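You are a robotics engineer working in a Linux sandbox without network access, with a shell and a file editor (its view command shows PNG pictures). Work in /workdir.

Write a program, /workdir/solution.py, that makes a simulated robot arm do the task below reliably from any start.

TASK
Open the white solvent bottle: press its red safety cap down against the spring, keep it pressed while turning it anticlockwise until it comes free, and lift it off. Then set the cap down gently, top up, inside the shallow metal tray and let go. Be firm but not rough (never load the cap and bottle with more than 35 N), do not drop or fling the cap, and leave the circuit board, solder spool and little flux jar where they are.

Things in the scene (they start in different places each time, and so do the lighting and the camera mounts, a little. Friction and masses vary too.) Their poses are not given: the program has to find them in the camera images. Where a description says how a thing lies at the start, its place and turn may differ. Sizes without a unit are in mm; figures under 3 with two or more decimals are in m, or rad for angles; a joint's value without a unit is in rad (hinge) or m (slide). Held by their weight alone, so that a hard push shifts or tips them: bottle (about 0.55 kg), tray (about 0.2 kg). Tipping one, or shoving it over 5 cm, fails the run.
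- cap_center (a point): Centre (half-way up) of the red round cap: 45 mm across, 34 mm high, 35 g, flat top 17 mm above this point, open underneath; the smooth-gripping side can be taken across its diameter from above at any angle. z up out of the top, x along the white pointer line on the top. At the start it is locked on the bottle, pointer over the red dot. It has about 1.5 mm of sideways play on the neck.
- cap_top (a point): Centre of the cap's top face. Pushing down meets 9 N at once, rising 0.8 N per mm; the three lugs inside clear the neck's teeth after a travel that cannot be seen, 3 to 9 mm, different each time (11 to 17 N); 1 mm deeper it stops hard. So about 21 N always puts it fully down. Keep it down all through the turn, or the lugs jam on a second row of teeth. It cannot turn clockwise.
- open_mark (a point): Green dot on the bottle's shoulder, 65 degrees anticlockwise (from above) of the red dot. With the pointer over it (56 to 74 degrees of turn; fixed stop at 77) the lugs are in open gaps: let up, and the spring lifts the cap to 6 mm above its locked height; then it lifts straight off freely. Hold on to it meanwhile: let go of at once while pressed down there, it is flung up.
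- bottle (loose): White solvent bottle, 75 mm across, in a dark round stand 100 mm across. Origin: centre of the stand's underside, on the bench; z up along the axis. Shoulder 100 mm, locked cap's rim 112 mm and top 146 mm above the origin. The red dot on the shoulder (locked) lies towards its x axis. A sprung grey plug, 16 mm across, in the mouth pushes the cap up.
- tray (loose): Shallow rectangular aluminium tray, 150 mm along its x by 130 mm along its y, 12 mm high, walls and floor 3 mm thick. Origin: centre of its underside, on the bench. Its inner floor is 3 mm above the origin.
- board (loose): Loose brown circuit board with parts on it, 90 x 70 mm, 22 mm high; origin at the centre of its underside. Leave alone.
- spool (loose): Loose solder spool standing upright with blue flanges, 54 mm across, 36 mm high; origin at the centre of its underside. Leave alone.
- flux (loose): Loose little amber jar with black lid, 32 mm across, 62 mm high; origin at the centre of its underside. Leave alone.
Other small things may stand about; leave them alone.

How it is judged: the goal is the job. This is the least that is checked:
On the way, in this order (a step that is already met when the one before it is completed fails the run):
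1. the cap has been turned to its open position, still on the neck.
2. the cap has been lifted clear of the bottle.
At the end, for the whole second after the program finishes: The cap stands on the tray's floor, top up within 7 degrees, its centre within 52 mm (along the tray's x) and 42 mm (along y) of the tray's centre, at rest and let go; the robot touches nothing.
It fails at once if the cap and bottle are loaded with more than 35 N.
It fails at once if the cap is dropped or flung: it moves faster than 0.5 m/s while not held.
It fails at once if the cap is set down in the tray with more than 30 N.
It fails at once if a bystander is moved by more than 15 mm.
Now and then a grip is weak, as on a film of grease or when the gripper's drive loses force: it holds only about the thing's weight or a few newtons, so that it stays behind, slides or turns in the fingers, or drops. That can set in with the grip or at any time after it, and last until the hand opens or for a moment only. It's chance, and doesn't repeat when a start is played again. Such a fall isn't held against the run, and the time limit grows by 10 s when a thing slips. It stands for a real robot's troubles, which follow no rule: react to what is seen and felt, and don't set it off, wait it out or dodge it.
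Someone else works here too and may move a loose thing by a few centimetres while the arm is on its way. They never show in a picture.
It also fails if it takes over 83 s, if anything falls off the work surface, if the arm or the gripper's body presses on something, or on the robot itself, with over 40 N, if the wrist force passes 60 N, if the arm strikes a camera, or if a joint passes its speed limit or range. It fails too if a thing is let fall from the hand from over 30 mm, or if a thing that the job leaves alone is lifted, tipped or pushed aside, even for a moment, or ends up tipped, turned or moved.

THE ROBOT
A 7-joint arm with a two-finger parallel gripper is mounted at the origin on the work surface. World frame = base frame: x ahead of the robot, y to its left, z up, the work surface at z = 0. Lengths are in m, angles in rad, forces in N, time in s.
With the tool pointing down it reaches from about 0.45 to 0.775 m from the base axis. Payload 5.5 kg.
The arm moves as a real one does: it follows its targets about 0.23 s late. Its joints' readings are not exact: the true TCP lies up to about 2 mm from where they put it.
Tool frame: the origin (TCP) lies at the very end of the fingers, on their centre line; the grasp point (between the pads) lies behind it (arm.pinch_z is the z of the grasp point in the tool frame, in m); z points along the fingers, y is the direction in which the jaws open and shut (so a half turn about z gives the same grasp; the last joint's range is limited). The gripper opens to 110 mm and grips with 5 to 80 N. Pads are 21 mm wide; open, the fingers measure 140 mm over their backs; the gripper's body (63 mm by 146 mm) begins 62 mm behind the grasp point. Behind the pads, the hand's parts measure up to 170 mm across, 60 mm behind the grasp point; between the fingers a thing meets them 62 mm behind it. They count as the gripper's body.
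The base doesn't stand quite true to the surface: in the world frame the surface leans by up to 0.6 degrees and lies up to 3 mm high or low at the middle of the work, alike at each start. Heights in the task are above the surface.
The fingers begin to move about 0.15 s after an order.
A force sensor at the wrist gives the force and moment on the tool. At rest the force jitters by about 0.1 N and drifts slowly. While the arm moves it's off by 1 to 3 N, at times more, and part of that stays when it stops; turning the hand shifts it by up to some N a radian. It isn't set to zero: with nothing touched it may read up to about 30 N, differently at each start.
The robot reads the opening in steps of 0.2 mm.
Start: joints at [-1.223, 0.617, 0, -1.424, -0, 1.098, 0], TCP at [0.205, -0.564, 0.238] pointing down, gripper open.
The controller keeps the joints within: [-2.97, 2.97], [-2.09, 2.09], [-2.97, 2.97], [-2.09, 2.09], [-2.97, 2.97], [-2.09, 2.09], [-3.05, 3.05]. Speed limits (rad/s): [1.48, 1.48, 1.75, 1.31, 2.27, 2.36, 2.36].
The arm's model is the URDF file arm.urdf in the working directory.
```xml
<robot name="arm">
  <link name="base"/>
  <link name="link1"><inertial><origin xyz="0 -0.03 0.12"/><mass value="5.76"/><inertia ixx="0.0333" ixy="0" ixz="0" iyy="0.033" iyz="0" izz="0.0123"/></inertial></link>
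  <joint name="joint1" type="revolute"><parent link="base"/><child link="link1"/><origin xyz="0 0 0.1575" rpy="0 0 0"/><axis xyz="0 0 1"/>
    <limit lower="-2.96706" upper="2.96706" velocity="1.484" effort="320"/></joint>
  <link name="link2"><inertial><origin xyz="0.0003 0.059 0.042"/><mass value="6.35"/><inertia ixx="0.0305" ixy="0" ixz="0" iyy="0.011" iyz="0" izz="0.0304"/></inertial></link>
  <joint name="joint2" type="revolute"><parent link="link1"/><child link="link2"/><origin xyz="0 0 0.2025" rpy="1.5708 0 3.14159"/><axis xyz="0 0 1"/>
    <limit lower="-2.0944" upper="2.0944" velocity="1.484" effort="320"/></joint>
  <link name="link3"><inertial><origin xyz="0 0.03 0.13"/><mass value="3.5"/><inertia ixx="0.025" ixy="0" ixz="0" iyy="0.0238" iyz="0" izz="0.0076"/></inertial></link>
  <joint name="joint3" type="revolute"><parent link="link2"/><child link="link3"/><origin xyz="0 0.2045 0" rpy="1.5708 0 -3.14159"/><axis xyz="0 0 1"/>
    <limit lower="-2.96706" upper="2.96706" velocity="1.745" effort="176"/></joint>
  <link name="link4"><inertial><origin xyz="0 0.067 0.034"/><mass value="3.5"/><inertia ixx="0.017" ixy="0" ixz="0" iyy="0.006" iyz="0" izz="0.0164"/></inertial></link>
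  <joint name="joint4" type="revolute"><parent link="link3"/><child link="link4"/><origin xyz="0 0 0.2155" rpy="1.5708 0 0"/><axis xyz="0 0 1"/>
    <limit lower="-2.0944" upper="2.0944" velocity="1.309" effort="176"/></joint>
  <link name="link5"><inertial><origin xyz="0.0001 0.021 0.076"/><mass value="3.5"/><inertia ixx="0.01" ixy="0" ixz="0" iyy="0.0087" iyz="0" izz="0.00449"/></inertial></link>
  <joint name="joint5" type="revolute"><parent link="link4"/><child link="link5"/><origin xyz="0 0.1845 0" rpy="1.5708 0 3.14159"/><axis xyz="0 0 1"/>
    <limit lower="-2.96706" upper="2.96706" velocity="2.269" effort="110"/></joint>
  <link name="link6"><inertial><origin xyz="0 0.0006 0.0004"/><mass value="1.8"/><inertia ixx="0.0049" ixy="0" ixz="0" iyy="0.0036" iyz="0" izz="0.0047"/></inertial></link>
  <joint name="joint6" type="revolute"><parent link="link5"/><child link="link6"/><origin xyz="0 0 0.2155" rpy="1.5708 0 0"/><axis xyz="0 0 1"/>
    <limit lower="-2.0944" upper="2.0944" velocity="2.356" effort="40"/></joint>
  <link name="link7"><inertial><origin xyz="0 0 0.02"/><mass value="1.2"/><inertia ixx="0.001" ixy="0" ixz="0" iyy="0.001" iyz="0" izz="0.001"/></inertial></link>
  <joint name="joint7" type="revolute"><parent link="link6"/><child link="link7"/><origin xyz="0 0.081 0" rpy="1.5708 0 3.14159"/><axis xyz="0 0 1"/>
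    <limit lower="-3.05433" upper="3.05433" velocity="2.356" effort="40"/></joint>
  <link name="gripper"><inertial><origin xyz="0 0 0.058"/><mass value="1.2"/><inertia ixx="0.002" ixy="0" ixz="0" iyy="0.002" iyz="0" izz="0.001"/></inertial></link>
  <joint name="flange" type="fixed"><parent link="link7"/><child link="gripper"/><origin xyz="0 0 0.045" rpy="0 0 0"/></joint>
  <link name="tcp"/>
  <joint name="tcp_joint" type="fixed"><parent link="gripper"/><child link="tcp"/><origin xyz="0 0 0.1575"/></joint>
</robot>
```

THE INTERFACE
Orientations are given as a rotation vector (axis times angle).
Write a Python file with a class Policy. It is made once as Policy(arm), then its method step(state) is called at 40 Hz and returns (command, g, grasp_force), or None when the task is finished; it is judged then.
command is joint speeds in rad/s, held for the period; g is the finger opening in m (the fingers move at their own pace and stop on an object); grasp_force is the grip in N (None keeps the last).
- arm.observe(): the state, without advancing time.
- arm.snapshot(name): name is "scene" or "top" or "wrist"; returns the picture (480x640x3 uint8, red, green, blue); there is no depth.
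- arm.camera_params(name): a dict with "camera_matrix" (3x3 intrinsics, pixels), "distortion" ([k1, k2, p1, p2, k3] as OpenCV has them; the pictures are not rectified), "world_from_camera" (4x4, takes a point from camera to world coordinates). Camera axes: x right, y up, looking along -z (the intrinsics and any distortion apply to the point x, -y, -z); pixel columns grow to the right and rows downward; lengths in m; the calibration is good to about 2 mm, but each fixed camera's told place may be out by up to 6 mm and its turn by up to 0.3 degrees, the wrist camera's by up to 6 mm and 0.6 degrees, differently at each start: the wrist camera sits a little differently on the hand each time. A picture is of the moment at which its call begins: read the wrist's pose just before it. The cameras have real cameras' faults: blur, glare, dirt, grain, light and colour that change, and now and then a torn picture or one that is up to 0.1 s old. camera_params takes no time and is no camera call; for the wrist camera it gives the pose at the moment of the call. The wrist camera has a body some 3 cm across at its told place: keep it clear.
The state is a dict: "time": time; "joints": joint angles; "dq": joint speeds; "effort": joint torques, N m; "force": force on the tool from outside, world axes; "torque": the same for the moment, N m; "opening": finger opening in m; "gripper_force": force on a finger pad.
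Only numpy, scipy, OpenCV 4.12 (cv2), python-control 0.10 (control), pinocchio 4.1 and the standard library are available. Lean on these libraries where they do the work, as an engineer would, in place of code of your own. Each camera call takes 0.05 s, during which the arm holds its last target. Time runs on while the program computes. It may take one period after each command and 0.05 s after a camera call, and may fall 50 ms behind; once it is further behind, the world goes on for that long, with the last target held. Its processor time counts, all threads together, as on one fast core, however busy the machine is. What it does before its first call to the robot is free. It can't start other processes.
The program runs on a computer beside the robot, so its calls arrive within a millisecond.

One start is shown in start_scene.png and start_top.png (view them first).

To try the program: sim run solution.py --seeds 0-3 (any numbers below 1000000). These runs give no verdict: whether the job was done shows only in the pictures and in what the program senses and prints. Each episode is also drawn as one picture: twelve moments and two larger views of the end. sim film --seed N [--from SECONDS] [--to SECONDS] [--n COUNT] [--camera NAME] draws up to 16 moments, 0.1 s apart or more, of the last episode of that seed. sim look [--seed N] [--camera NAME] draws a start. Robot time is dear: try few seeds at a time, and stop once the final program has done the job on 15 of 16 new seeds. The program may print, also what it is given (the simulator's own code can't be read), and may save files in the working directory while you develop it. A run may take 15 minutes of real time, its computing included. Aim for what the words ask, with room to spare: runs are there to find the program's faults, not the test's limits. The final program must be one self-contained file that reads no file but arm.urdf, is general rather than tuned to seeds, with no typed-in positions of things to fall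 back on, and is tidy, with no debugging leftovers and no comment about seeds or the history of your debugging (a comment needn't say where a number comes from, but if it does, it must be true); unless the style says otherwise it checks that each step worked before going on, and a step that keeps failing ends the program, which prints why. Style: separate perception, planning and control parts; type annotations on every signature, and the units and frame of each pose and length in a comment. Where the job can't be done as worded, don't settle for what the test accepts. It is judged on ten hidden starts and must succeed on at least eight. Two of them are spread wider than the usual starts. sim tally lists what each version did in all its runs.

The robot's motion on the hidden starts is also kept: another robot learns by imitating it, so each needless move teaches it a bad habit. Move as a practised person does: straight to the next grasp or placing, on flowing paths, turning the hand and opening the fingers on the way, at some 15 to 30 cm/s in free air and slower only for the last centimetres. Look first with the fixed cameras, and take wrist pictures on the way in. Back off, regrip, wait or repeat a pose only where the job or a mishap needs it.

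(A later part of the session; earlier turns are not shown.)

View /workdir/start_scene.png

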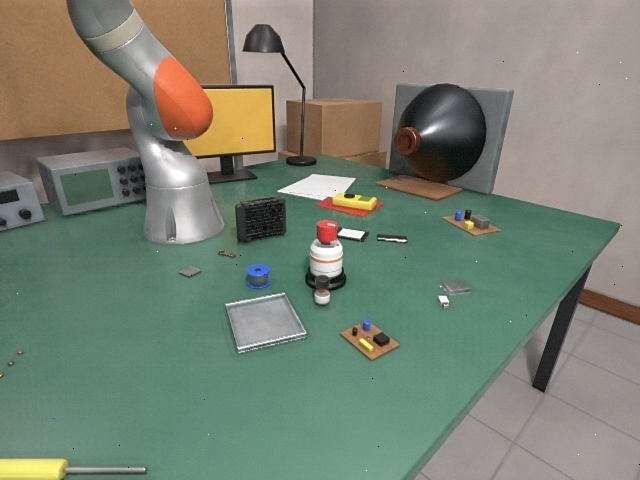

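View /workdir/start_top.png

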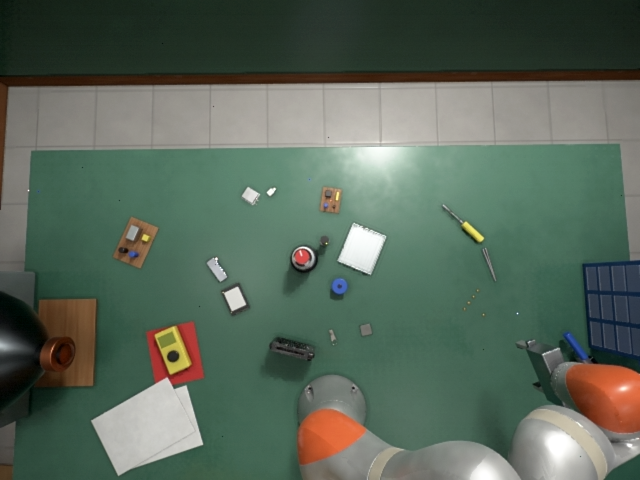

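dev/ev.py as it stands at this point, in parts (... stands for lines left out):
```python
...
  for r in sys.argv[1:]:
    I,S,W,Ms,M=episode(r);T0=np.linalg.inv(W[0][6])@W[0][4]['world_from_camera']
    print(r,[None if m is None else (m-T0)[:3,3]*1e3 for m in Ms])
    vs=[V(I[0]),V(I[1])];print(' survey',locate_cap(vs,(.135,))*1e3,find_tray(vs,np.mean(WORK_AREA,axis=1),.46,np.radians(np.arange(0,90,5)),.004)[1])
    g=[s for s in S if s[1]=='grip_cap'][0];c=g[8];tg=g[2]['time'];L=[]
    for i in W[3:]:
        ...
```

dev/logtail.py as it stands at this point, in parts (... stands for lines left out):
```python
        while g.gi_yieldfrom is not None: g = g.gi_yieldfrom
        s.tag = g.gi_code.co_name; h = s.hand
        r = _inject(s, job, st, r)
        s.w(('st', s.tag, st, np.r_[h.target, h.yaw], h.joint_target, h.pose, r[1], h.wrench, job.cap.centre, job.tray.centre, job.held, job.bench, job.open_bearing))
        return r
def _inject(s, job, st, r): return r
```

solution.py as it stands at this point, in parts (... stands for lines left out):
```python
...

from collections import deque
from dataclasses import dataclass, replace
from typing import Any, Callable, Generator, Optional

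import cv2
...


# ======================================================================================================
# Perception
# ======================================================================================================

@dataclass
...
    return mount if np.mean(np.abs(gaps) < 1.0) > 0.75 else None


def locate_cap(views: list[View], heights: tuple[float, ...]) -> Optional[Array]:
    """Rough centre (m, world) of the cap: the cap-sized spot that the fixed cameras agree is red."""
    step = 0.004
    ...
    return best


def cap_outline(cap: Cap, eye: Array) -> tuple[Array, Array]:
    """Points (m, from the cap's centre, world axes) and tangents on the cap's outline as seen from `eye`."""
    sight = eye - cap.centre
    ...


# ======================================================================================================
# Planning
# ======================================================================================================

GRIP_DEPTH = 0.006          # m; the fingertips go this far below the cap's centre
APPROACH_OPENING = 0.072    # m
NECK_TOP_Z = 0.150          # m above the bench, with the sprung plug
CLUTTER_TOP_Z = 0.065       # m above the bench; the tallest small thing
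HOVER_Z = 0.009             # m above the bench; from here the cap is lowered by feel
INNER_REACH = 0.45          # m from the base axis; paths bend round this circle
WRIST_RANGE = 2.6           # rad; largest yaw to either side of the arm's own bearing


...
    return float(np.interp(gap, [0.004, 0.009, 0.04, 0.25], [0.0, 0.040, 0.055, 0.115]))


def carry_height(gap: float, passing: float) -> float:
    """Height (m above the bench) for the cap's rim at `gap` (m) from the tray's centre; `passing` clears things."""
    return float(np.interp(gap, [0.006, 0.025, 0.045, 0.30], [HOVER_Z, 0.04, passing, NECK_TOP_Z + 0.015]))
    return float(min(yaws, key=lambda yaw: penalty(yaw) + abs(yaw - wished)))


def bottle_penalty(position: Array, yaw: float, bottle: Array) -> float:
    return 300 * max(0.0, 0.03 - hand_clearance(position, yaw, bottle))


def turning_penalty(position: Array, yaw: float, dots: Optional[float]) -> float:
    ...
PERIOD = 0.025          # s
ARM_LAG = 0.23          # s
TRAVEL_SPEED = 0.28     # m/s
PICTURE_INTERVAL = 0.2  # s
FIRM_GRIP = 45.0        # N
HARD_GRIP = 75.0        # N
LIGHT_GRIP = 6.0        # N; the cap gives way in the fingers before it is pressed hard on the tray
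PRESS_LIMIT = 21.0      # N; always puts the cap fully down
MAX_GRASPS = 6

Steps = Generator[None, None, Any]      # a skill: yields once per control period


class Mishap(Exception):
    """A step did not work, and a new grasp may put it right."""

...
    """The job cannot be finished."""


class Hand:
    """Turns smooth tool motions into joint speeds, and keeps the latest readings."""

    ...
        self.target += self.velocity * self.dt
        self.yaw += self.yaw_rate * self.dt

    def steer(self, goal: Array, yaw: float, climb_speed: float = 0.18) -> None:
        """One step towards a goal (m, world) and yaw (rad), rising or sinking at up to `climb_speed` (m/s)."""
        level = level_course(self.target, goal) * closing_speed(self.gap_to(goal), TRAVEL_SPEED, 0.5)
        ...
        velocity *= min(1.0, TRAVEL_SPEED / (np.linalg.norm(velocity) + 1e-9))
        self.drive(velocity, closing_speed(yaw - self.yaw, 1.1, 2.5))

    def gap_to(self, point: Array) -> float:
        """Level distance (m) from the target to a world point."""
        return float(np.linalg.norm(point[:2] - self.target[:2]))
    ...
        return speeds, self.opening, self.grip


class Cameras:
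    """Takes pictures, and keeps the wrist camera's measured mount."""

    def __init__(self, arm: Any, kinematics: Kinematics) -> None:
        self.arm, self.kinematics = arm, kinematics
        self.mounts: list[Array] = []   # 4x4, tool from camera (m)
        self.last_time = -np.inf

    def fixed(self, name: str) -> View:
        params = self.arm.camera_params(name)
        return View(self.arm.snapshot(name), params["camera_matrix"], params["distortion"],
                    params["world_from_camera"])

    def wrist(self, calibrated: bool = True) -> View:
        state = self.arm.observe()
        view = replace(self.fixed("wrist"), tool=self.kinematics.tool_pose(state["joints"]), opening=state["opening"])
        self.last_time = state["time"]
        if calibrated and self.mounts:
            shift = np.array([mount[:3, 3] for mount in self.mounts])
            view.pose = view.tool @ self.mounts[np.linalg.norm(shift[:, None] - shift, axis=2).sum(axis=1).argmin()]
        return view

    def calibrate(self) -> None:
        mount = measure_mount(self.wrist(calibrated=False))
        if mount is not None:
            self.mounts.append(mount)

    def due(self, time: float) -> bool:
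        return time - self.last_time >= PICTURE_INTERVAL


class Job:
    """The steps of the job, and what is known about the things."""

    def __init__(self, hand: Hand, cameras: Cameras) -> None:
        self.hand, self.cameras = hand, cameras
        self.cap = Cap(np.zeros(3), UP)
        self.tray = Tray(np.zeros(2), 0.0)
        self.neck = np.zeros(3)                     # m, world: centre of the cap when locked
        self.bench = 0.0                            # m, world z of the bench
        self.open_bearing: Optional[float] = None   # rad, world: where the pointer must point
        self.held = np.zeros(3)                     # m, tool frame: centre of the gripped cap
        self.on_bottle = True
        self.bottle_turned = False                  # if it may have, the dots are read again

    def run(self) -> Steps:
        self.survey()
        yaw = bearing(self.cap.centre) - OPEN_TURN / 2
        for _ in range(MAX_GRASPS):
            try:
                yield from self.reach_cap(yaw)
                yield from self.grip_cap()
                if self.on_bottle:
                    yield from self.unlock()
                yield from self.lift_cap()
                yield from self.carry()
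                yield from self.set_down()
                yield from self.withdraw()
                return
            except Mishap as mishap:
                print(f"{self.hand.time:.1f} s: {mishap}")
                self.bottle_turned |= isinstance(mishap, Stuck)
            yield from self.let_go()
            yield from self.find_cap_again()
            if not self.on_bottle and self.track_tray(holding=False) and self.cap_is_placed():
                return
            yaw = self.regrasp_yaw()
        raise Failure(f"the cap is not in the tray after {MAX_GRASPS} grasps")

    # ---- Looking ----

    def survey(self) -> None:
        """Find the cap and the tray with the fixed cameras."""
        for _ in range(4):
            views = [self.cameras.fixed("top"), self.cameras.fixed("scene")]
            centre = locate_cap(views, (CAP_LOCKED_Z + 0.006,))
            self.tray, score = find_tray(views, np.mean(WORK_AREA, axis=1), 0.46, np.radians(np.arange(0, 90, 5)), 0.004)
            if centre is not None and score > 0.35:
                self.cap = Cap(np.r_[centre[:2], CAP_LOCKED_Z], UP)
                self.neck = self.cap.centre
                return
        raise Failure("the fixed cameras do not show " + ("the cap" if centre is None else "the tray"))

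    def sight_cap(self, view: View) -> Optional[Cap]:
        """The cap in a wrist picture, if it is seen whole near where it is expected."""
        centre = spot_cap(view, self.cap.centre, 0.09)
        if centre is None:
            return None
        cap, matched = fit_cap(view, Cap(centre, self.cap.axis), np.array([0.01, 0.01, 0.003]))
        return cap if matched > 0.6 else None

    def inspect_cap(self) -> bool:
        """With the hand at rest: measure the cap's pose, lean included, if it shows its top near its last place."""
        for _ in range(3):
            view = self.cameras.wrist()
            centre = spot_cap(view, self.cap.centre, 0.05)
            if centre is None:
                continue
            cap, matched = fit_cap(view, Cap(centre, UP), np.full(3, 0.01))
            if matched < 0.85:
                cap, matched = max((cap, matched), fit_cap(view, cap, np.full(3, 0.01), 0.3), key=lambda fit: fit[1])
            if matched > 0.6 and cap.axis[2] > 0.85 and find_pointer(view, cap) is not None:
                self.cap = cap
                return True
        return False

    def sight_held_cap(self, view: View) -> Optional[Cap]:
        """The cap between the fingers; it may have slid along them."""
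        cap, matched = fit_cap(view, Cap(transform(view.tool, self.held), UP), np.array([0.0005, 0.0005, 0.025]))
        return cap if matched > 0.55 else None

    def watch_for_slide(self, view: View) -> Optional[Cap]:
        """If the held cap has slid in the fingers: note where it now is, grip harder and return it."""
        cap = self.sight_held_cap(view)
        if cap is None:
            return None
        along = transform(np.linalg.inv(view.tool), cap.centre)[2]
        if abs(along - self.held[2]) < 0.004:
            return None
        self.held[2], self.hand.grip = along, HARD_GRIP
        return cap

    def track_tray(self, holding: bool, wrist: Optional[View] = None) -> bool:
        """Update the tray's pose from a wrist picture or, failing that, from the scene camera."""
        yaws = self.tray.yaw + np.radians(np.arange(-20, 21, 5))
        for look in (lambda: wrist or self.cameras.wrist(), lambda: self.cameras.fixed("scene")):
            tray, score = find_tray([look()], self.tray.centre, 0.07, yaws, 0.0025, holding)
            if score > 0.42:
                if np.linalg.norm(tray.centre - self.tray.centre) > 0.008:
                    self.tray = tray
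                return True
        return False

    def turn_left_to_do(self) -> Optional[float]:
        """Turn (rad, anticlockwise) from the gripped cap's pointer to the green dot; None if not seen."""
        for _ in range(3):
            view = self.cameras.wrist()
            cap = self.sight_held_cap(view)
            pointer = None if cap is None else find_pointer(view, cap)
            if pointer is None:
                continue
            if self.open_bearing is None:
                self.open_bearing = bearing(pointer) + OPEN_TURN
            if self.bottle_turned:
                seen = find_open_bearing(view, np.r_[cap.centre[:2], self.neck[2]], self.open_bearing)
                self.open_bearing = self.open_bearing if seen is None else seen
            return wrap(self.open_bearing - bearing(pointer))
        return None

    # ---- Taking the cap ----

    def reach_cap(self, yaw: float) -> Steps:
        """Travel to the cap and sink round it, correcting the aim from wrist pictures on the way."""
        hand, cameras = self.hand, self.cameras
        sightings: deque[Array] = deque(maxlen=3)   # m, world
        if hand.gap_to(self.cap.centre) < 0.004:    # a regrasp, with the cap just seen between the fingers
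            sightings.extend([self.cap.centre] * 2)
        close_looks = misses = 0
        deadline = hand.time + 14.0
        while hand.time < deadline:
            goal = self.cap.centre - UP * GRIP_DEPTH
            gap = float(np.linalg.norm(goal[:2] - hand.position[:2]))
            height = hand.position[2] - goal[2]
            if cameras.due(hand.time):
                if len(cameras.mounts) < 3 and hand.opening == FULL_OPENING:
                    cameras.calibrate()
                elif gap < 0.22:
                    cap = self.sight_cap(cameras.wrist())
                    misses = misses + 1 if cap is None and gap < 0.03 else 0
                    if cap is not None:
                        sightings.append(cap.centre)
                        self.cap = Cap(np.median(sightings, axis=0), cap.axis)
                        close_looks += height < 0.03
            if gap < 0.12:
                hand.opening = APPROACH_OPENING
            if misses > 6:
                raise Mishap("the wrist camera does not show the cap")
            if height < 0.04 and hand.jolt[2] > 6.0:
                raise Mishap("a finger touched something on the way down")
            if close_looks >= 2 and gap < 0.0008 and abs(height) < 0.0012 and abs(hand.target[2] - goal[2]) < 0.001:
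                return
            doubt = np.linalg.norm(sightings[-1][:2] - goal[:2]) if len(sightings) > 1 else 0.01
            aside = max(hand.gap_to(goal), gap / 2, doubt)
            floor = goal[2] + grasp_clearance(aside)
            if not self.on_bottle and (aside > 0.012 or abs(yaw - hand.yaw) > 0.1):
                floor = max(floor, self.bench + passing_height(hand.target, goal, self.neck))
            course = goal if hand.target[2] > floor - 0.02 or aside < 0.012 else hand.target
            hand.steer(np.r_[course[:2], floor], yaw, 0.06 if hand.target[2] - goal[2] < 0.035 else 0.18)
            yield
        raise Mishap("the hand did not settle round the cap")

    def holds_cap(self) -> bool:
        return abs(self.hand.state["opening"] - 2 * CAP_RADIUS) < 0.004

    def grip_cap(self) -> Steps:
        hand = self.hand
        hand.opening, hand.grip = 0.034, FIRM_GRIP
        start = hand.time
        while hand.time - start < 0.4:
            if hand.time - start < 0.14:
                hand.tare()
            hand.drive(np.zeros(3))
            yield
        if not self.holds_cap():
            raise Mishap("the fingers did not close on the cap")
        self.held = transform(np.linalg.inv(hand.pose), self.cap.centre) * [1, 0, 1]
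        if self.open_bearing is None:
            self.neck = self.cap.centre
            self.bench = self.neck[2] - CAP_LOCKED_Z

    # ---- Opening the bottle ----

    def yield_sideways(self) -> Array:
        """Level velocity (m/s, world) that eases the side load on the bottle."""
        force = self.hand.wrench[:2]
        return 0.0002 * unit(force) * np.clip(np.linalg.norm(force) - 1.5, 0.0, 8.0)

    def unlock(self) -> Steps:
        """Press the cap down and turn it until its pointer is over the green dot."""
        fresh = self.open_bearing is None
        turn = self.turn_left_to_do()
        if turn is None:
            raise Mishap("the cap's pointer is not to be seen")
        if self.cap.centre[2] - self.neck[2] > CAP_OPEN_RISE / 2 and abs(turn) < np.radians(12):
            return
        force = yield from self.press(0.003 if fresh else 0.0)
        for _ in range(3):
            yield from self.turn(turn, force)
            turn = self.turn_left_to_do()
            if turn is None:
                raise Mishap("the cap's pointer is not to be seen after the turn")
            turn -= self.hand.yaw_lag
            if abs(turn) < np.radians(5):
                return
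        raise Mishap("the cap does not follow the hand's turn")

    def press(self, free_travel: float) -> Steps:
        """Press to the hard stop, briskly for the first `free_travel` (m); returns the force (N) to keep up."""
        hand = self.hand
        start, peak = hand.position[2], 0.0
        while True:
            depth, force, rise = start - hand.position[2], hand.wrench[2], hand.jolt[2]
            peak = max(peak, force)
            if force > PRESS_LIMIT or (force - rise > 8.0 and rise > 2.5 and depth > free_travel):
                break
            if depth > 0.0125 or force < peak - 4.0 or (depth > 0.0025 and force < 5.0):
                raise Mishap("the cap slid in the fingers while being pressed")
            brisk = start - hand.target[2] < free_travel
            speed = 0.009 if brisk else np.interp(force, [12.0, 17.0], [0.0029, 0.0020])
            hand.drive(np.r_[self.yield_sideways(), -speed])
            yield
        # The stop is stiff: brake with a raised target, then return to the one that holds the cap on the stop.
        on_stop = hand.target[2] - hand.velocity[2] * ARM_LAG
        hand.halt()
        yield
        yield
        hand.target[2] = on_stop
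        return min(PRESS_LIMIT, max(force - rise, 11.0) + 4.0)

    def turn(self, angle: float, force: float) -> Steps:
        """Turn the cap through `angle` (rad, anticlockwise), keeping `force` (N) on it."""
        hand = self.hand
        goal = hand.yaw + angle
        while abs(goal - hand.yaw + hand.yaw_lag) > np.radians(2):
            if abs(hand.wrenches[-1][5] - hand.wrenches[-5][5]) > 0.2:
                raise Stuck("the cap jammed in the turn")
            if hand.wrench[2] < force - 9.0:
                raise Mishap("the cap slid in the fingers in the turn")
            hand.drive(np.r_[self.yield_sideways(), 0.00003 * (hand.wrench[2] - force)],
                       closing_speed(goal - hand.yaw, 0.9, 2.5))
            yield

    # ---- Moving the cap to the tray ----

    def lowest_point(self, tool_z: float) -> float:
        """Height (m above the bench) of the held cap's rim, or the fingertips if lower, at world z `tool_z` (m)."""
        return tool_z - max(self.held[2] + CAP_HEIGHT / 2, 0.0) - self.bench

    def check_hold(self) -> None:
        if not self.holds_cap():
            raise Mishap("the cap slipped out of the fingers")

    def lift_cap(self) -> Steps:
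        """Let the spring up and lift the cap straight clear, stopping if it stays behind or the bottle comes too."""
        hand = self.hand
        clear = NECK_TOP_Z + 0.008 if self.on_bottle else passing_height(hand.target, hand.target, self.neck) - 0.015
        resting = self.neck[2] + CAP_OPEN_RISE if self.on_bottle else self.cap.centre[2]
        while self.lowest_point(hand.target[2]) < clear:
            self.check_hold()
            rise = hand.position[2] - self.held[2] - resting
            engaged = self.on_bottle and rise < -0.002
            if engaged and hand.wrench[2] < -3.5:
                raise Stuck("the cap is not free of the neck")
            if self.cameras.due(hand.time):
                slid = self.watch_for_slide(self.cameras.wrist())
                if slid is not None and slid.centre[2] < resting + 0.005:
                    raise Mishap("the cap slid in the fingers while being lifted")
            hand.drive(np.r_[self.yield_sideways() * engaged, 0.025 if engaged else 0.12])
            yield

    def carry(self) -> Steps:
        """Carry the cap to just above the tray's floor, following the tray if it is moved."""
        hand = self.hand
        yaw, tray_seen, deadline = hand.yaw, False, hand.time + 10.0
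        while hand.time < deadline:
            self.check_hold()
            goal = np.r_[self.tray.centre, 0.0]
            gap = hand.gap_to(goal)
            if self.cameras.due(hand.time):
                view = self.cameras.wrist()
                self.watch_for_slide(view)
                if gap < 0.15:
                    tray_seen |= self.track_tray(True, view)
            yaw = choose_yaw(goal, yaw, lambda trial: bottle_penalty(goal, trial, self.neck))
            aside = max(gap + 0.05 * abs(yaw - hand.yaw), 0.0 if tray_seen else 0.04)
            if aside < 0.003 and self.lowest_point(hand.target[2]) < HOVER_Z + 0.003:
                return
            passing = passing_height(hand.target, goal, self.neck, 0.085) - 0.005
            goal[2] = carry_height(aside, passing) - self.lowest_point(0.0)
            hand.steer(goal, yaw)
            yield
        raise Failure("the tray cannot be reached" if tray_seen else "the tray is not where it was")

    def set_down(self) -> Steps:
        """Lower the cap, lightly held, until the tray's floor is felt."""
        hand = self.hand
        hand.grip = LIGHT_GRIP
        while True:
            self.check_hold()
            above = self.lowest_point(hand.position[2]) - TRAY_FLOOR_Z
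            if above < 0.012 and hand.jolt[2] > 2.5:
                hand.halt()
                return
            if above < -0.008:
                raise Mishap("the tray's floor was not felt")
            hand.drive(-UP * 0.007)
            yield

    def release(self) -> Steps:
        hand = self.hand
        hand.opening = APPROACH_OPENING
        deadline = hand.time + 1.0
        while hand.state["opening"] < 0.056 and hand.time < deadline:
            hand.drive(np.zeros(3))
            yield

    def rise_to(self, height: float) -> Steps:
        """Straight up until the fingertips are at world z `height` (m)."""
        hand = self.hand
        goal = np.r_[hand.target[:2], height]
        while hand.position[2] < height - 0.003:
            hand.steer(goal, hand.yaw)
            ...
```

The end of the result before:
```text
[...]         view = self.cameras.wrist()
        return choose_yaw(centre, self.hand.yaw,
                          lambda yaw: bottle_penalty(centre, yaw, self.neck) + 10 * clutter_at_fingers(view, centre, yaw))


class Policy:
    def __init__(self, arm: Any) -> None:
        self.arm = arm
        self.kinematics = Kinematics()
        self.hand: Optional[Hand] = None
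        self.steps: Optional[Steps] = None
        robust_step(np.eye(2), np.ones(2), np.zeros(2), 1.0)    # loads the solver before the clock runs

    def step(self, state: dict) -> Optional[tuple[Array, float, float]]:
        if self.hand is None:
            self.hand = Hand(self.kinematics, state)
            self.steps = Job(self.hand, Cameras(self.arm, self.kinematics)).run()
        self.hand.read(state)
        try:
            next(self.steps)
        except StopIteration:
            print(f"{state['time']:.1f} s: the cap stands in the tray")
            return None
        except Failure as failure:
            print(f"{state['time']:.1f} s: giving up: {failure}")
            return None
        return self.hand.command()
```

```bash
cd /workdir; cp solution.py dev/v2.py; python3 - <<'E'
exec(open('dev/ed.py').read())
# ---- perception: cameras and the estimate of the scene
i=s.index('class Cameras:');j=s.index('class Job:');s=s[:i]+s[j:]
bar='# '+'='*102+'\n'
rep(bar+'# Planning\n','''class Cameras:
    """Takes pictures, and keeps the wrist camera's measured mount."""

    def __init__(self, arm: Any, tool_pose: Callable[[Array], Array]) -> None:
        self.arm, self.tool_pose = arm, tool_pose
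        self.mounts: list[Array] = []   # 4x4, tool from camera (m)
        self.last_time = -np.inf        # s, of the last wrist picture

    def picture(self, name: str) -> View:
        params = self.arm.camera_params(name)
        return View(self.arm.snapshot(name), params["camera_matrix"], params["distortion"],
                    params["world_from_camera"])

    def wrist(self, calibrated: bool = True) -> View:
        """A wrist picture, posed by the most central of the measured mounts."""
        state = self.arm.observe()
        view = replace(self.picture("wrist"), tool=self.tool_pose(state["joints"]), opening=state["opening"])
        self.last_time = state["time"]
        if calibrated and self.mounts:
            places = np.array([mount[:3, 3] for mount in self.mounts])
            view.pose = view.tool @ self.mounts[np.linalg.norm(places[:, None] - places, axis=2).sum(axis=1).argmin()]
        return view

    def calibrate(self) -> None:
        mount = measure_mount(self.wrist(calibrated=False))
        if mount is not None:
            self.mounts.append(mount)

    def due(self, time: float) -> bool:
        return time - self.last_time >= PICTURE_INTERVAL


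class Scene:
    """What is known about the things, and the looks that keep it up to date."""

    def __init__(self, cameras: Cameras) -> None:
        """Find the cap and the tray with the fixed cameras."""
        for _ in range(4):
            views = [cameras.picture("top"), cameras.picture("scene")]
            centre = locate_cap(views, CAP_LOCKED_Z + 0.006)
            tray, score = find_tray(views, np.mean(WORK_AREA, axis=1), 0.42, np.radians(np.arange(0, 90, 5)), 0.004)
            if centre is not None and score > 0.35:
                break
        else:
            raise Failure("the fixed cameras do not show " + ("the cap" if centre is None else "the tray"))
        self.cameras, self.tray = cameras, tray
        self.neck = np.r_[centre[:2], CAP_LOCKED_Z]     # m, world: centre of the cap when locked
        self.cap = Cap(self.neck, UP)                   # as last seen out of the hand
        self.held = np.zeros(3)                         # m, tool frame: centre of the gripped cap
        self.open_bearing: Optional[float] = None       # rad, world: where the pointer must point

    @property
    def bench(self) -> float:
        """World z (m) of the bench."""
        return float(self.neck[2] - CAP_LOCKED_Z)

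    def sight_cap(self, view: View) -> Optional[Cap]:
        """The cap in a wrist picture, if it is seen whole near where it is expected."""
        centre = spot_cap(view, self.cap.centre, 0.09)
        if centre is None:
            return None
        cap, matched = fit_cap(view, Cap(centre, self.cap.axis), np.array([0.01, 0.01, 0.003]))
        return cap if matched > 0.65 else None

    def inspect_cap(self, expected: Array, check_top: bool) -> bool:
        """With the hand at rest: measure the standing cap near `expected` (m, world), lean included."""
        spread = np.full(3, 0.012)
        for _ in range(3):
            view = self.cameras.wrist()
            centre = spot_cap(view, expected, 0.05)
            if centre is None:
                continue
            cap, matched = fit_cap(view, Cap(centre, UP), spread)
            if matched < 0.7:
                cap, matched = fit_cap(view, cap, spread, tilt_spread=0.3)
            if matched > 0.65 and cap.axis[2] > 0.85 and not (check_top and find_pointer(view, cap) is None):
                self.cap = cap
                return True
        return False

    def sight_held_cap(self, view: View) -> Optional[Cap]:
        """The cap between the fingers; it may have slid along them."""
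        cap, matched = fit_cap(view, Cap(transform(view.tool, self.held), UP), np.array([0.0005, 0.0005, 0.025]))
        return cap if matched > 0.6 else None

    def notice_slide(self, view: View) -> Optional[Cap]:
        """If the held cap has slid in the fingers, note where it now is and return it."""
        cap = self.sight_held_cap(view)
        if cap is None:
            return None
        along = transform(np.linalg.inv(view.tool), cap.centre)[2]
        if abs(along - self.held[2]) < 0.004:
            return None
        self.held[2] = along
        return cap

    def turn_left(self, reckoned: float, read_dots: bool) -> float:
        """Turn (rad, anticlockwise) from the held cap's pointer to the green dot; `reckoned` if it is not seen."""
        for _ in range(2):
            view = self.cameras.wrist()
            cap = self.sight_held_cap(view)
            pointer = None if cap is None else find_pointer(view, cap)
            if pointer is None:
                continue
            if self.open_bearing is None:
                self.open_bearing = bearing(pointer) + reckoned
            if read_dots:
                seen = find_open_bearing(view, np.r_[cap.centre[:2], self.neck[2]], self.open_bearing)
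                self.open_bearing = self.open_bearing if seen is None else seen
            return wrap(self.open_bearing - bearing(pointer))
        return reckoned

    def track_tray(self, wrist: View, holding: bool) -> bool:
        """Update the tray's pose from a wrist picture or, failing that, from the scene camera."""
        yaws = self.tray.yaw + np.radians(np.arange(-20, 21, 5))
        tray, score = find_tray([wrist], self.tray.centre, 0.07, yaws, 0.0025, holding)
        if score < 0.42:
            tray, score = find_tray([self.cameras.picture("scene")], self.tray.centre, 0.07, yaws, 0.0025)
        if score < 0.42:
            return False
        if np.linalg.norm(tray.centre - self.tray.centre) > 0.01:
            self.tray = tray
        return True

    def cap_places(self, height: float) -> Iterator[Array]:
        """Places (m, world) where a lost cap seems to be at world z `height` (m), the likeliest first."""
        wrist = self.cameras.wrist()
        top, scene = self.cameras.picture("top"), self.cameras.picture("scene")
        places = [spot_cap(wrist, np.r_[wrist.tool[:2, 3], height], 0.35)]
        places += [locate_cap(views, height) for views in ([top, scene], [scene], [top])]
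        return (place for place in places if place is not None)

    def cap_is_placed(self) -> bool:
        """Whether the cap, as last seen, stands on the tray's floor well clear of its walls."""
        self.track_tray(self.cameras.wrist(), holding=False)
        height = self.cap.centre[2] - CAP_HEIGHT / 2 - TRAY_FLOOR_Z - self.bench
        return self.tray.contains(self.cap.centre, 0.030) and abs(height) < 0.012 and self.cap.axis[2] > 0.97


'''+bar+'# Planning\n')
rep('PICTURE_INTERVAL = 0.2  # s\n','')
rep(bar+'# Perception\n'+bar,bar+'# Perception\n'+bar+'\nPICTURE_INTERVAL = 0.2      # s between wrist pictures on the move\n\n')
rep('Generator, Optional','Generator, Iterator, Optional')
i=s.index('class Mishap(');j=s.index('class Hand:');exc=s[i:j];s=s[:i]+s[j:]
rep('def wrap(',exc+'def wrap(')
between('def locate_cap(','def cap_outline','''def locate_cap(views: list[View], height: float) -> Optional[Array]:
    """Rough centre (m, world) of the cap at world z `height` (m): the cap-sized spot the views agree is red."""
    grid = level_grid(*(np.arange(*span, 0.004) for span in WORK_AREA), height)
    reds = [sample(np.clip(redness(cv2.blur(view.image, (3, 3))), 0, 0.25), view.project(grid)) for view in views]
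    spots = [np.maximum(cv2.blur(red, (11, 11)) - 1.5 * cv2.blur(red, (41, 41)), 0) for red in reds]
    score = np.prod([spot + 0.005 for spot in spots], axis=0) ** (1 / len(views))
    return grid.reshape(-1, 3)[score.argmax()] if score.max() > 0.02 else None


''')
rep('''def carry_height(''','''def placing_point(tray: Tray) -> Array:
    """Where the cap goes (m, world, z = 0): the tray's centre, moved a little if that is at the reach's edge."""
    radius = np.linalg.norm(tray.centre)
    shift = np.clip(np.clip(radius, INNER_REACH - 0.01, OUTER_REACH) - radius, -0.025, 0.025)
    return np.r_[tray.centre * (1 + shift / radius), 0.0]


def within_reach(point: Array) -> bool:
    """Whether the hand can come down over a world point (m)."""
    return bool(INNER_REACH - 0.04 < np.linalg.norm(point[:2]) < OUTER_REACH + 0.015)


def carry_height(''')
rep('WRIST_RANGE = ','OUTER_REACH = 0.775         # m from the base axis\nOVERVIEW_Z = 0.23           # m above the bench; from here a lost cap is looked for\nWRIST_RANGE = ')
rep('''def bottle_penalty(position: Array, yaw: float, bottle: Array) -> float:
''','''def bottle_penalty(position: Array, yaw: float, bottle: Array) -> float:
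    """Cost of a yaw (rad) that brings a low hand at `position` near the bottle (m, world)."""
''')
s=s[:s.index('class Job:')]+'''class Job:
    """The steps of the job. Each checks its outcome and raises Mishap or Failure if it did not work."""

    def __init__(self, hand: Hand, scene: Scene) -> None:
        self.hand, self.scene, self.cameras = hand, scene, scene.cameras
        self.on_bottle = True
        self.turn_left = OPEN_TURN                  # rad still to turn
        self.stop_force: Optional[float] = None     # N; the spring's force at the hard stop, once felt
        self.was_stuck = False                      # the bottle may have turned: read the dots

    def run(self) -> Steps:
        yaw = bearing(self.scene.neck) - OPEN_TURN / 2
        for _ in range(MAX_GRASPS):
            try:
                yield from self.reach_cap(yaw)
                yield from self.grip_cap()
                if self.on_bottle:
                    yield from self.unlock()
                yield from self.lift_cap()
                yield from self.carry()
                yield from self.set_down()
                yield from self.withdraw()
                return
            except Mishap as mishap:
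                print(f"{self.hand.time:.1f} s: {mishap}")
                self.was_stuck |= isinstance(mishap, Stuck)
            yield from self.let_go()
            yield from self.find_cap_again()
            if not self.on_bottle and self.scene.cap_is_placed():
                return
            yaw = self.regrasp_yaw()
        raise Failure(f"the cap is not in the tray after {MAX_GRASPS} grasps")

    # ---- Taking the cap ----

    def reach_cap(self, yaw: float) -> Steps:
        """Travel to the cap and sink round it at `yaw` (rad), correcting the aim from wrist pictures on the way."""
        hand, scene, cameras = self.hand, self.scene, self.cameras
        sightings: deque[Array] = deque(maxlen=3)   # m, world
        if hand.gap_to(scene.cap.centre) < 0.004:   # a regrasp, with the cap just seen between the fingers
            sightings.extend([scene.cap.centre] * 2)
        close_looks = misses = 0
        deadline = hand.time + 14.0
        while hand.time < deadline:
            goal = scene.cap.centre - UP * GRIP_DEPTH
            gap = float(np.linalg.norm(goal[:2] - hand.position[:2]))
            height = hand.position[2] - goal[2]
            if cameras.due(hand.time):
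                if len(cameras.mounts) < 3 and hand.opening == FULL_OPENING:
                    cameras.calibrate()
                elif gap < 0.2:
                    cap = scene.sight_cap(cameras.wrist())
                    misses = misses + 1 if cap is None and gap < 0.03 else 0
                    if cap is not None:
                        sightings.append(cap.centre)
                        scene.cap = Cap(np.median(sightings, axis=0), cap.axis)
                        close_looks += height < 0.03
            if gap < 0.12:
                hand.opening = APPROACH_OPENING
            if misses > 6:
                raise Mishap("the wrist camera does not show the cap")
            if height < 0.04 and hand.jolt[2] > 6.0:
                raise Mishap("a finger touched something on the way down")
            turned = abs(yaw - hand.yaw + hand.yaw_lag) < 0.03
            if close_looks >= 2 and turned and gap < 0.0008 and max(abs(height), abs(hand.target[2] - goal[2])) < 0.0012:
                return
            doubt = np.linalg.norm(sightings[-1][:2] - goal[:2]) if len(sightings) > 1 else 0.01
            aside = max(hand.gap_to(goal), gap / 2, doubt)
            floor = goal[2] + grasp_clearance(aside)
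            if not self.on_bottle and (aside > 0.012 or abs(yaw - hand.yaw) > 0.1):
                floor = max(floor, scene.bench + passing_height(hand.target, goal, scene.neck))
            hand.steer_over(np.r_[goal[:2], floor], yaw, 0.06 if hand.target[2] - goal[2] < 0.035 else CLIMB_SPEED)
            yield
        raise Mishap("the hand did not settle round the cap")

    def holds_cap(self) -> bool:
        return abs(self.hand.state["opening"] - 2 * CAP_RADIUS) < 0.004

    def grip_cap(self) -> Steps:
        """Close the fingers, zeroing the force sensor in the moment before they start to move."""
        hand, scene = self.hand, self.scene
        hand.opening, hand.grip = CLOSED_OPENING, FIRM_GRIP
        start = hand.time
        while hand.time - start < 0.4:
            if hand.time - start < 0.14:
                hand.tare()
            hand.drive(np.zeros(3))
            yield
        if not self.holds_cap():
            raise Mishap("the fingers did not close on the cap")
        scene.held = transform(np.linalg.inv(hand.pose), scene.cap.centre) * [1, 0, 1]
        if self.on_bottle:
            scene.neck = scene.cap.centre if self.stop_force is None else np.r_[scene.cap.centre[:2], scene.neck[2]]

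    # ---- Opening the bottle ----

    def give_sideways(self) -> Array:
        """Level velocity (m/s, world) that eases the side load on the bottle."""
        force = self.hand.wrench[:2]
        return 0.0002 * unit(force) * np.clip(np.linalg.norm(force) - 1.5, 0.0, 8.0)

    def unlock(self) -> Steps:
        """Press the cap down and turn it until its pointer is over the green dot."""
        hand, scene = self.hand, self.scene
        if scene.cap.centre[2] - scene.neck[2] > CAP_OPEN_RISE / 2:     # already free and lifted by the spring
            return
        self.turn_left = scene.turn_left(self.turn_left, self.was_stuck)
        yield from self.press()
        for _ in range(3):
            yield from self.turn(hand.yaw + self.turn_left)
            self.turn_left = scene.turn_left(self.turn_left + hand.yaw_lag, self.was_stuck) - hand.yaw_lag
            if abs(self.turn_left) < np.radians(5):
                return
        raise Mishap("the cap does not follow the hand's turn")

    def press(self) -> Steps:
        """Press the cap to its hard stop, which shows as a sudden rise on top of the spring's force."""
        hand = self.hand
        brisk_travel = 0.003 if self.stop_force is None else 0.0    # m; a locked cap has at least 4 mm to go
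        least_spring = 8.0 if self.stop_force is None else self.stop_force - 2.5     # N
        start, peak = hand.position[2], 0.0
        while True:
            depth, force, rise = start - hand.position[2], hand.wrench[2], hand.jolt[2]
            peak = max(peak, force)
            if force > FULL_PRESS or (rise > 2.5 and force - rise > least_spring and depth > brisk_travel):
                break
            if depth > 0.0125 or force < peak - 4.0 or (depth > 0.0025 and force < 5.0):
                raise Mishap("the cap slid in the fingers while being pressed")
            brisk = start - hand.target[2] < brisk_travel
            speed = 0.009 if brisk else np.interp(force, [12.0, 17.0], [0.0029, 0.0020])
            hand.drive(np.r_[self.give_sideways(), -speed])
            yield
        self.stop_force = self.stop_force or force - rise
        # The stop is stiff: brake with a raised target, then return to the one that holds the cap on the stop.
        on_stop = hand.target[2] - hand.velocity[2] * ARM_LAG
        hand.halt()
        yield
        yield
        hand.target[2] = on_stop

    def turn(self, goal: float) -> Steps:
        """Turn the hand to the yaw `goal` (rad), keeping the cap on its stop."""
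        hand = self.hand
        force, deadline = min(FULL_PRESS, self.stop_force + 4.0), hand.time + 5.0
        while abs(self.turn_left + hand.yaw_lag) > np.radians(2):
            if abs(hand.wrenches[-1][5] - hand.wrenches[-5][5]) > JAM_TORQUE or hand.time > deadline:
                raise Stuck("the cap jammed in the turn")
            if hand.wrench[2] < force - 9.0:
                raise Mishap("the cap slid in the fingers in the turn")
            hand.drive(np.r_[self.give_sideways(), 0.00003 * (hand.wrench[2] - force)],
                       closing_speed(self.turn_left, 0.9, 2.5))
            self.turn_left = goal - hand.yaw
            yield

    # ---- Moving the cap to the tray ----

    def lowest_point(self, tool_z: float) -> float:
        """Height (m above the bench) of the held cap's rim, or the fingertips if lower, at world z `tool_z` (m)."""
        return tool_z - max(self.scene.held[2] + CAP_HEIGHT / 2, 0.0) - self.scene.bench

    def check_hold(self) -> None:
        if not self.holds_cap():
            raise Mishap("the cap slipped out of the fingers")

    def lift_cap(self) -> Steps:
        """Let the spring up and lift the cap straight clear, stopping if it stays behind or the bottle comes too."""
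        hand, scene = self.hand, self.scene
        clear = NECK_TOP_Z + 0.008 if self.on_bottle else passing_height(hand.target, hand.target, scene.neck) - 0.015
        resting = scene.neck[2] + CAP_OPEN_RISE if self.on_bottle else scene.cap.centre[2]     # m, world z
        while self.lowest_point(hand.target[2]) < clear:
            self.check_hold()
            on_spring = self.on_bottle and hand.position[2] - scene.held[2] < resting - 0.002
            if on_spring and hand.wrench[2] < -3.5:
                raise Stuck("the cap is not free of the neck")
            slid = scene.notice_slide(self.cameras.wrist()) if self.cameras.due(hand.time) else None
            if slid is not None:
                if slid.centre[2] < resting + 0.005:
                    raise Mishap("the cap slid in the fingers while being lifted")
                hand.grip = HARD_GRIP
            hand.drive(np.r_[self.give_sideways(), 0.025] if on_spring else UP * 0.12)
            yield

    def carry(self) -> Steps:
        """Carry the cap to just above the tray's floor, following the tray if it is moved."""
        hand, scene = self.hand, self.scene
        yaw, tray_seen, deadline = hand.yaw, False, hand.time + 10.0
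        while hand.time < deadline:
            self.check_hold()
            goal = placing_point(scene.tray)
            gap = hand.gap_to(goal)
            if self.cameras.due(hand.time):
                view = self.cameras.wrist()
                if scene.notice_slide(view) is not None:
                    hand.grip = HARD_GRIP
                if gap < 0.15:
                    tray_seen |= scene.track_tray(view, holding=True)
            yaw = choose_yaw(goal, yaw, lambda trial: bottle_penalty(goal, trial, scene.neck))
            aside = max(gap + 0.05 * abs(yaw - hand.yaw), 0.0 if tray_seen else 0.04)
            if aside < 0.003 and self.lowest_point(hand.target[2]) < HOVER_Z + 0.003:
                return
            passing = passing_height(hand.target, goal, scene.neck, berth=0.085) - 0.005
            goal[2] = carry_height(aside, passing) - self.lowest_point(0.0)
            hand.steer_over(goal, yaw)
            yield
        raise Failure("the tray cannot be reached" if tray_seen else "the tray is not where it was")

    def set_down(self) -> Steps:
        """Lower the cap, lightly held, until the tray's floor is felt."""
        hand = self.hand
        hand.grip, self.on_bottle = LIGHT_GRIP, False
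        while True:
            self.check_hold()
            above = self.lowest_point(hand.position[2]) - TRAY_FLOOR_Z
            if above < 0.012 and hand.jolt[2] > 2.5:
                hand.halt()
                return
            if above < -0.008:
                raise Mishap("the tray's floor was not felt")
            hand.drive(-UP * 0.007)
            yield

    def release(self) -> Steps:
        hand = self.hand
        hand.opening = APPROACH_OPENING
        deadline = hand.time + 1.0
        while hand.state["opening"] < 2 * CAP_RADIUS + 0.011:
            if hand.time > deadline:
                raise Failure("the fingers do not open")
            hand.drive(np.zeros(3))
            yield

    def move_to(self, goal: Array) -> Steps:
        """Bring the fingertips to rest at a world point (m), rising first if it is higher."""
        hand = self.hand
        yaw, deadline = choose_yaw(goal, hand.yaw, lambda _: 0.0), hand.time + 8.0
        while np.linalg.norm(goal - hand.position) > 0.004:
            if hand.time > deadline:
                raise Failure("the arm cannot reach the place to look from")
            hand.steer_over(goal, yaw)
            yield

    def withdraw(self) -> Steps:
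        """Let go, rise clear and check that the cap stands in the tray."""
        hand, scene = self.hand, self.scene
        placed = transform(hand.pose, scene.held)
        yield from self.release()
        yield from self.move_to(hand.target + UP * 0.06)
        if not (scene.inspect_cap(placed, check_top=False) and scene.cap_is_placed()):
            raise Mishap("the cap does not stand in the tray")

    # ---- After a mishap ----

    def let_go(self) -> Steps:
        """Stop, ease off the spring so that the cap is not flung, and open the fingers."""
        hand = self.hand
        hand.halt()
        deadline = hand.time + 4.0
        while self.on_bottle and self.holds_cap() and abs(hand.wrench[2]) > 2.5 and hand.time < deadline:
            hand.drive(UP * np.clip(0.001 * hand.wrench[2], -0.004, 0.006))
            yield
        hand.halt()
        yield from self.release()

    def find_cap_again(self) -> Steps:
        """Look for the cap where the hand is; failing that, rise and search with all the cameras."""
        hand, scene = self.hand, self.scene
        locked = self.stop_force is None
        if self.on_bottle and hand.gap_to(scene.neck) < 0.1:
            on_neck = scene.inspect_cap(scene.neck + UP * CAP_OPEN_RISE / 2, check_top=False)
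            if on_neck and scene.cap.centre[2] > scene.bench + DOT_Z:
                return
        self.on_bottle = locked
        height = scene.neck[2] if locked else scene.bench + CAP_HEIGHT / 2
        for lookout in (hand.position.copy(), scene.neck):
            yield from self.move_to(np.r_[lookout[:2], scene.bench + OVERVIEW_Z])
            for place in filter(within_reach, scene.cap_places(height)):
                passing = scene.bench + passing_height(hand.target, place, scene.neck)
                yield from self.move_to(np.r_[place[:2], max(passing, height + 0.09)])
                if scene.inspect_cap(place, check_top=not locked):
                    self.on_bottle = scene.cap.centre[2] > scene.bench + DOT_Z
                    return
                if not locked and spot_cap(self.cameras.wrist(), place, 0.02) is not None:
                    raise Failure("the cap has fallen over and does not lie top up")
        raise Failure("the cap is nowhere to be seen within reach")

    def regrasp_yaw(self) -> float:
        """On the bottle, a yaw (rad) that leaves room for the turn; off it, one that leaves room for the hand."""
        scene, centre = self.scene, self.scene.cap.centre
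        if self.on_bottle:
            dots = scene.open_bearing - OPEN_TURN / 2 if self.was_stuck and scene.open_bearing is not None else None
            return choose_yaw(centre, self.hand.yaw, lambda yaw: turning_penalty(centre, yaw, dots))
        view = self.cameras.wrist()
        return choose_yaw(centre, self.hand.yaw, lambda yaw: bottle_penalty(centre, yaw, scene.neck)
                          + 10 * clutter_at_fingers(view, centre, yaw))


class Policy:
    def __init__(self, arm: Any) -> None:
        self.arm = arm
        self.kinematics = Kinematics()
        self.hand: Optional[Hand] = None
        self.steps: Optional[Steps] = None
        robust_step(np.eye(2), np.ones(2), np.zeros(2), 1.0)    # loads the solver before the clock runs

    def step(self, state: dict) -> Optional[tuple[Array, float, float]]:
        try:
            if self.hand is None:
                self.hand = Hand(self.kinematics, state)
                self.steps = Job(self.hand, Scene(Cameras(self.arm, self.kinematics.tool_pose))).run()
            self.hand.read(state)
            next(self.steps)
        except StopIteration:
            print(f"{state['time']:.1f} s: the cap stands in the tray")
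            return None
        except Failure as failure:
            print(f"{state['time']:.1f} s: giving up: {failure}")
            return None
        return self.hand.command()
'''
between('    def steer(','    def gap_to','''    def steer_over(self, goal: Array, yaw: float, climb_speed: float = CLIMB_SPEED) -> None:
        """One step towards a goal (m, world) and yaw (rad); a hand well below the goal rises before it travels."""
        climb = goal[2] - self.target[2]
        top_speed = TRAVEL_SPEED * np.clip((0.035 - climb) / 0.015, 0.0, 1.0)
        level = level_course(self.target, goal) * closing_speed(self.gap_to(goal), top_speed, 0.5)
        velocity = np.r_[level, closing_speed(climb, climb_speed, 0.5)]
        velocity *= min(1.0, TRAVEL_SPEED / (np.linalg.norm(velocity) + 1e-9))
        self.drive(velocity, closing_speed(yaw - self.yaw, 1.1, 2.5))

''')
rep('steer_over','steer')
rep('FIRM_GRIP = 45.0 ','CLIMB_SPEED = 0.18      # m/s\nFIRM_GRIP = 45.0 ')
rep('PRESS_LIMIT = 21.0      # N; always puts the cap fully down\n','FULL_PRESS = 21.0       # N; always puts the cap fully down\nJAM_TORQUE = 0.2        # N m, gained within a tenth of a second\n')
rep('NECK_TOP_Z = ','CLOSED_OPENING = 0.034      # m; the fingers reach this only if the cap is gone\nNECK_TOP_Z = ')
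rep("CLUTTER_TOP_Z = 0.065       # m above the bench; the tallest small thing","CLUTTER_TOP_Z = 0.065       # m above the bench; just over the flux jar")
save()
E
sed -i 's/locate_cap(vs,(.135,))/locate_cap(vs,.135)/' dev/ev.py; sed -i 's/job.cap.centre, job.tray.centre, job.held, job.bench, job.open_bearing/job.scene.cap.centre, job.scene.tray.centre, job.scene.held.copy(), job.scene.bench, job.scene.open_bearing/' dev/logtail.py
awk 'length>120{print FILENAME": "FNR}' solution.py; python3 -c "import solution"
cat > dev/sv.py <<'E'
import sys,glob;sys.path.insert(0,'dev')
from ev import *
for f in sorted(glob.glob('dev/r*.pkl')):
    h=open(f,'rb');I=[pickle.load(h) for _ in range(2)];vs=[V(i) for i in I]
    c=locate_cap(vs,.135);args=(np.mean(WORK_AREA,axis=1),.42,np.radians(np.arange(0,90,5)),.004);t,sc=find_tray(vs,*args)
    def hide(v,p,r):
        im=v.image.copy();cv2.circle(im,tuple(np.int32(v.project(p)).tolist()),int(r/v.pixel_size(p)),np.median(im[200:400,200:450].reshape(-1,3),0).tolist(),-1);return replace(v,image=im)
    d=lambda p:None if p is None else int(1e3*np.linalg.norm(p-c))
    hv=[hide(v,c,.045) for v in vs];tp=np.r_[t.centre,.006];ht=[hide(v,tp,.11) for v in vs]
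    e=lambda V_:(lambda r:'%d/%.2f'%(1e3*np.linalg.norm(r[0].centre-t.centre),r[1]))(find_tray(V_,*args))
    print(f,c[:2]*1e3,'cap hidden in top/scene:',d(locate_cap([hv[0],vs[1]],.135)),d(locate_cap([vs[0],hv[1]],.135)),'| tray %.2f'%sc,e([ht[0],vs[1]]),e([vs[0],ht[1]]),e(ht))
E
python3 dev/sv.py
```

```text
solution.py: 243
solution.py: 861
dev/r131353.pkl [ 530. -274.] cap hidden in top/scene: 776 776 | tray 0.81 390/0.43 5/0.44 390/0.43
dev/r203262.pkl [ 414. -150.] cap hidden in top/scene: 618 618 | tray 0.88 0/0.41 3/0.47 335/0.32
dev/r232754.pkl [626. 286.] cap hidden in top/scene: 370 0 | tray 0.88 4/0.43 0/0.45 465/0.34
dev/r250207.pkl [510. 142.] cap hidden in top/scene: 374 0 | tray 0.78 4/0.41 5/0.42 439/0.29
dev/r267831.pkl [ 442. -234.] cap hidden in top/scene: 709 709 | tray 0.84 12/0.41 4/0.47 383/0.32
dev/r27616.pkl [ 554. -310.] cap hidden in top/scene: 8 0 | tray 0.86 8/0.40 3/0.47 218/0.28
dev/r342239.pkl [ 666. -110.] cap hidden in top/scene: 5 680 | tray 0.78 269/0.33 2/0.46 269/0.33
dev/r367895.pkl [542.  70.] cap hidden in top/scene: 8 216 | tray 0.81 8/0.40 5/0.46 189/0.32
dev/r400600.pkl [ 546. -114.] cap hidden in top/scene: 12 4 | tray 0.66 8/0.33 8/0.41 212/0.27
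dev/r414324.pkl [510. 182.] cap hidden in top/scene: 351 351 | tray 0.92 0/0.46 3/0.46 540/0.40
dev/r503472.pkl [526. -82.] cap hidden in top/scene: 4 4 | tray 0.80 5/0.39 4/0.43 413/0.30
dev/r574335.pkl [574. -78.] cap hidden in top/scene: 601 601 | tray 0.88 3/0.43 4/0.46 381/0.32
dev/r656668.pkl [ 530. -202.] cap hidden in top/scene: 695 4 | tray 0.81 12/0.38 3/0.46 351/0.36
dev/r740691.pkl [ 574. -138.] cap hidden in top/scene: 658 658 | tray 0.82 5/0.40 8/0.47 381/0.31
dev/r781065.pkl [626. 202.] cap hidden in top/scene: 412 412 | tray 0.86 3/0.46 4/0.43 525/0.30
dev/r847003.pkl [498. 126.] cap hidden in top/scene: 0 121 | tray 0.86 0/0.45 4/0.43 508/0.28
dev/r94857.pkl [538. 238.] cap hidden in top/scene: 322 0 | tray 0.91 3/0.45 3/0.50 469/0.44
dev/r951440.pkl [446. 186.] cap hidden in top/scene: 305 0 | tray 0.87 5/0.44 1/0.44 499/0.30
dev/r965803.pkl [546. 266.] cap hidden in top/scene: 31 5 | tray 0.90 3/0.45 5/0.47 409/0.28
dev/r997717.pkl [ 614. -186.] cap hidden in top/scene: 710 710 | tray 0.75 15/0.39 7/0.44 324/0.30
```

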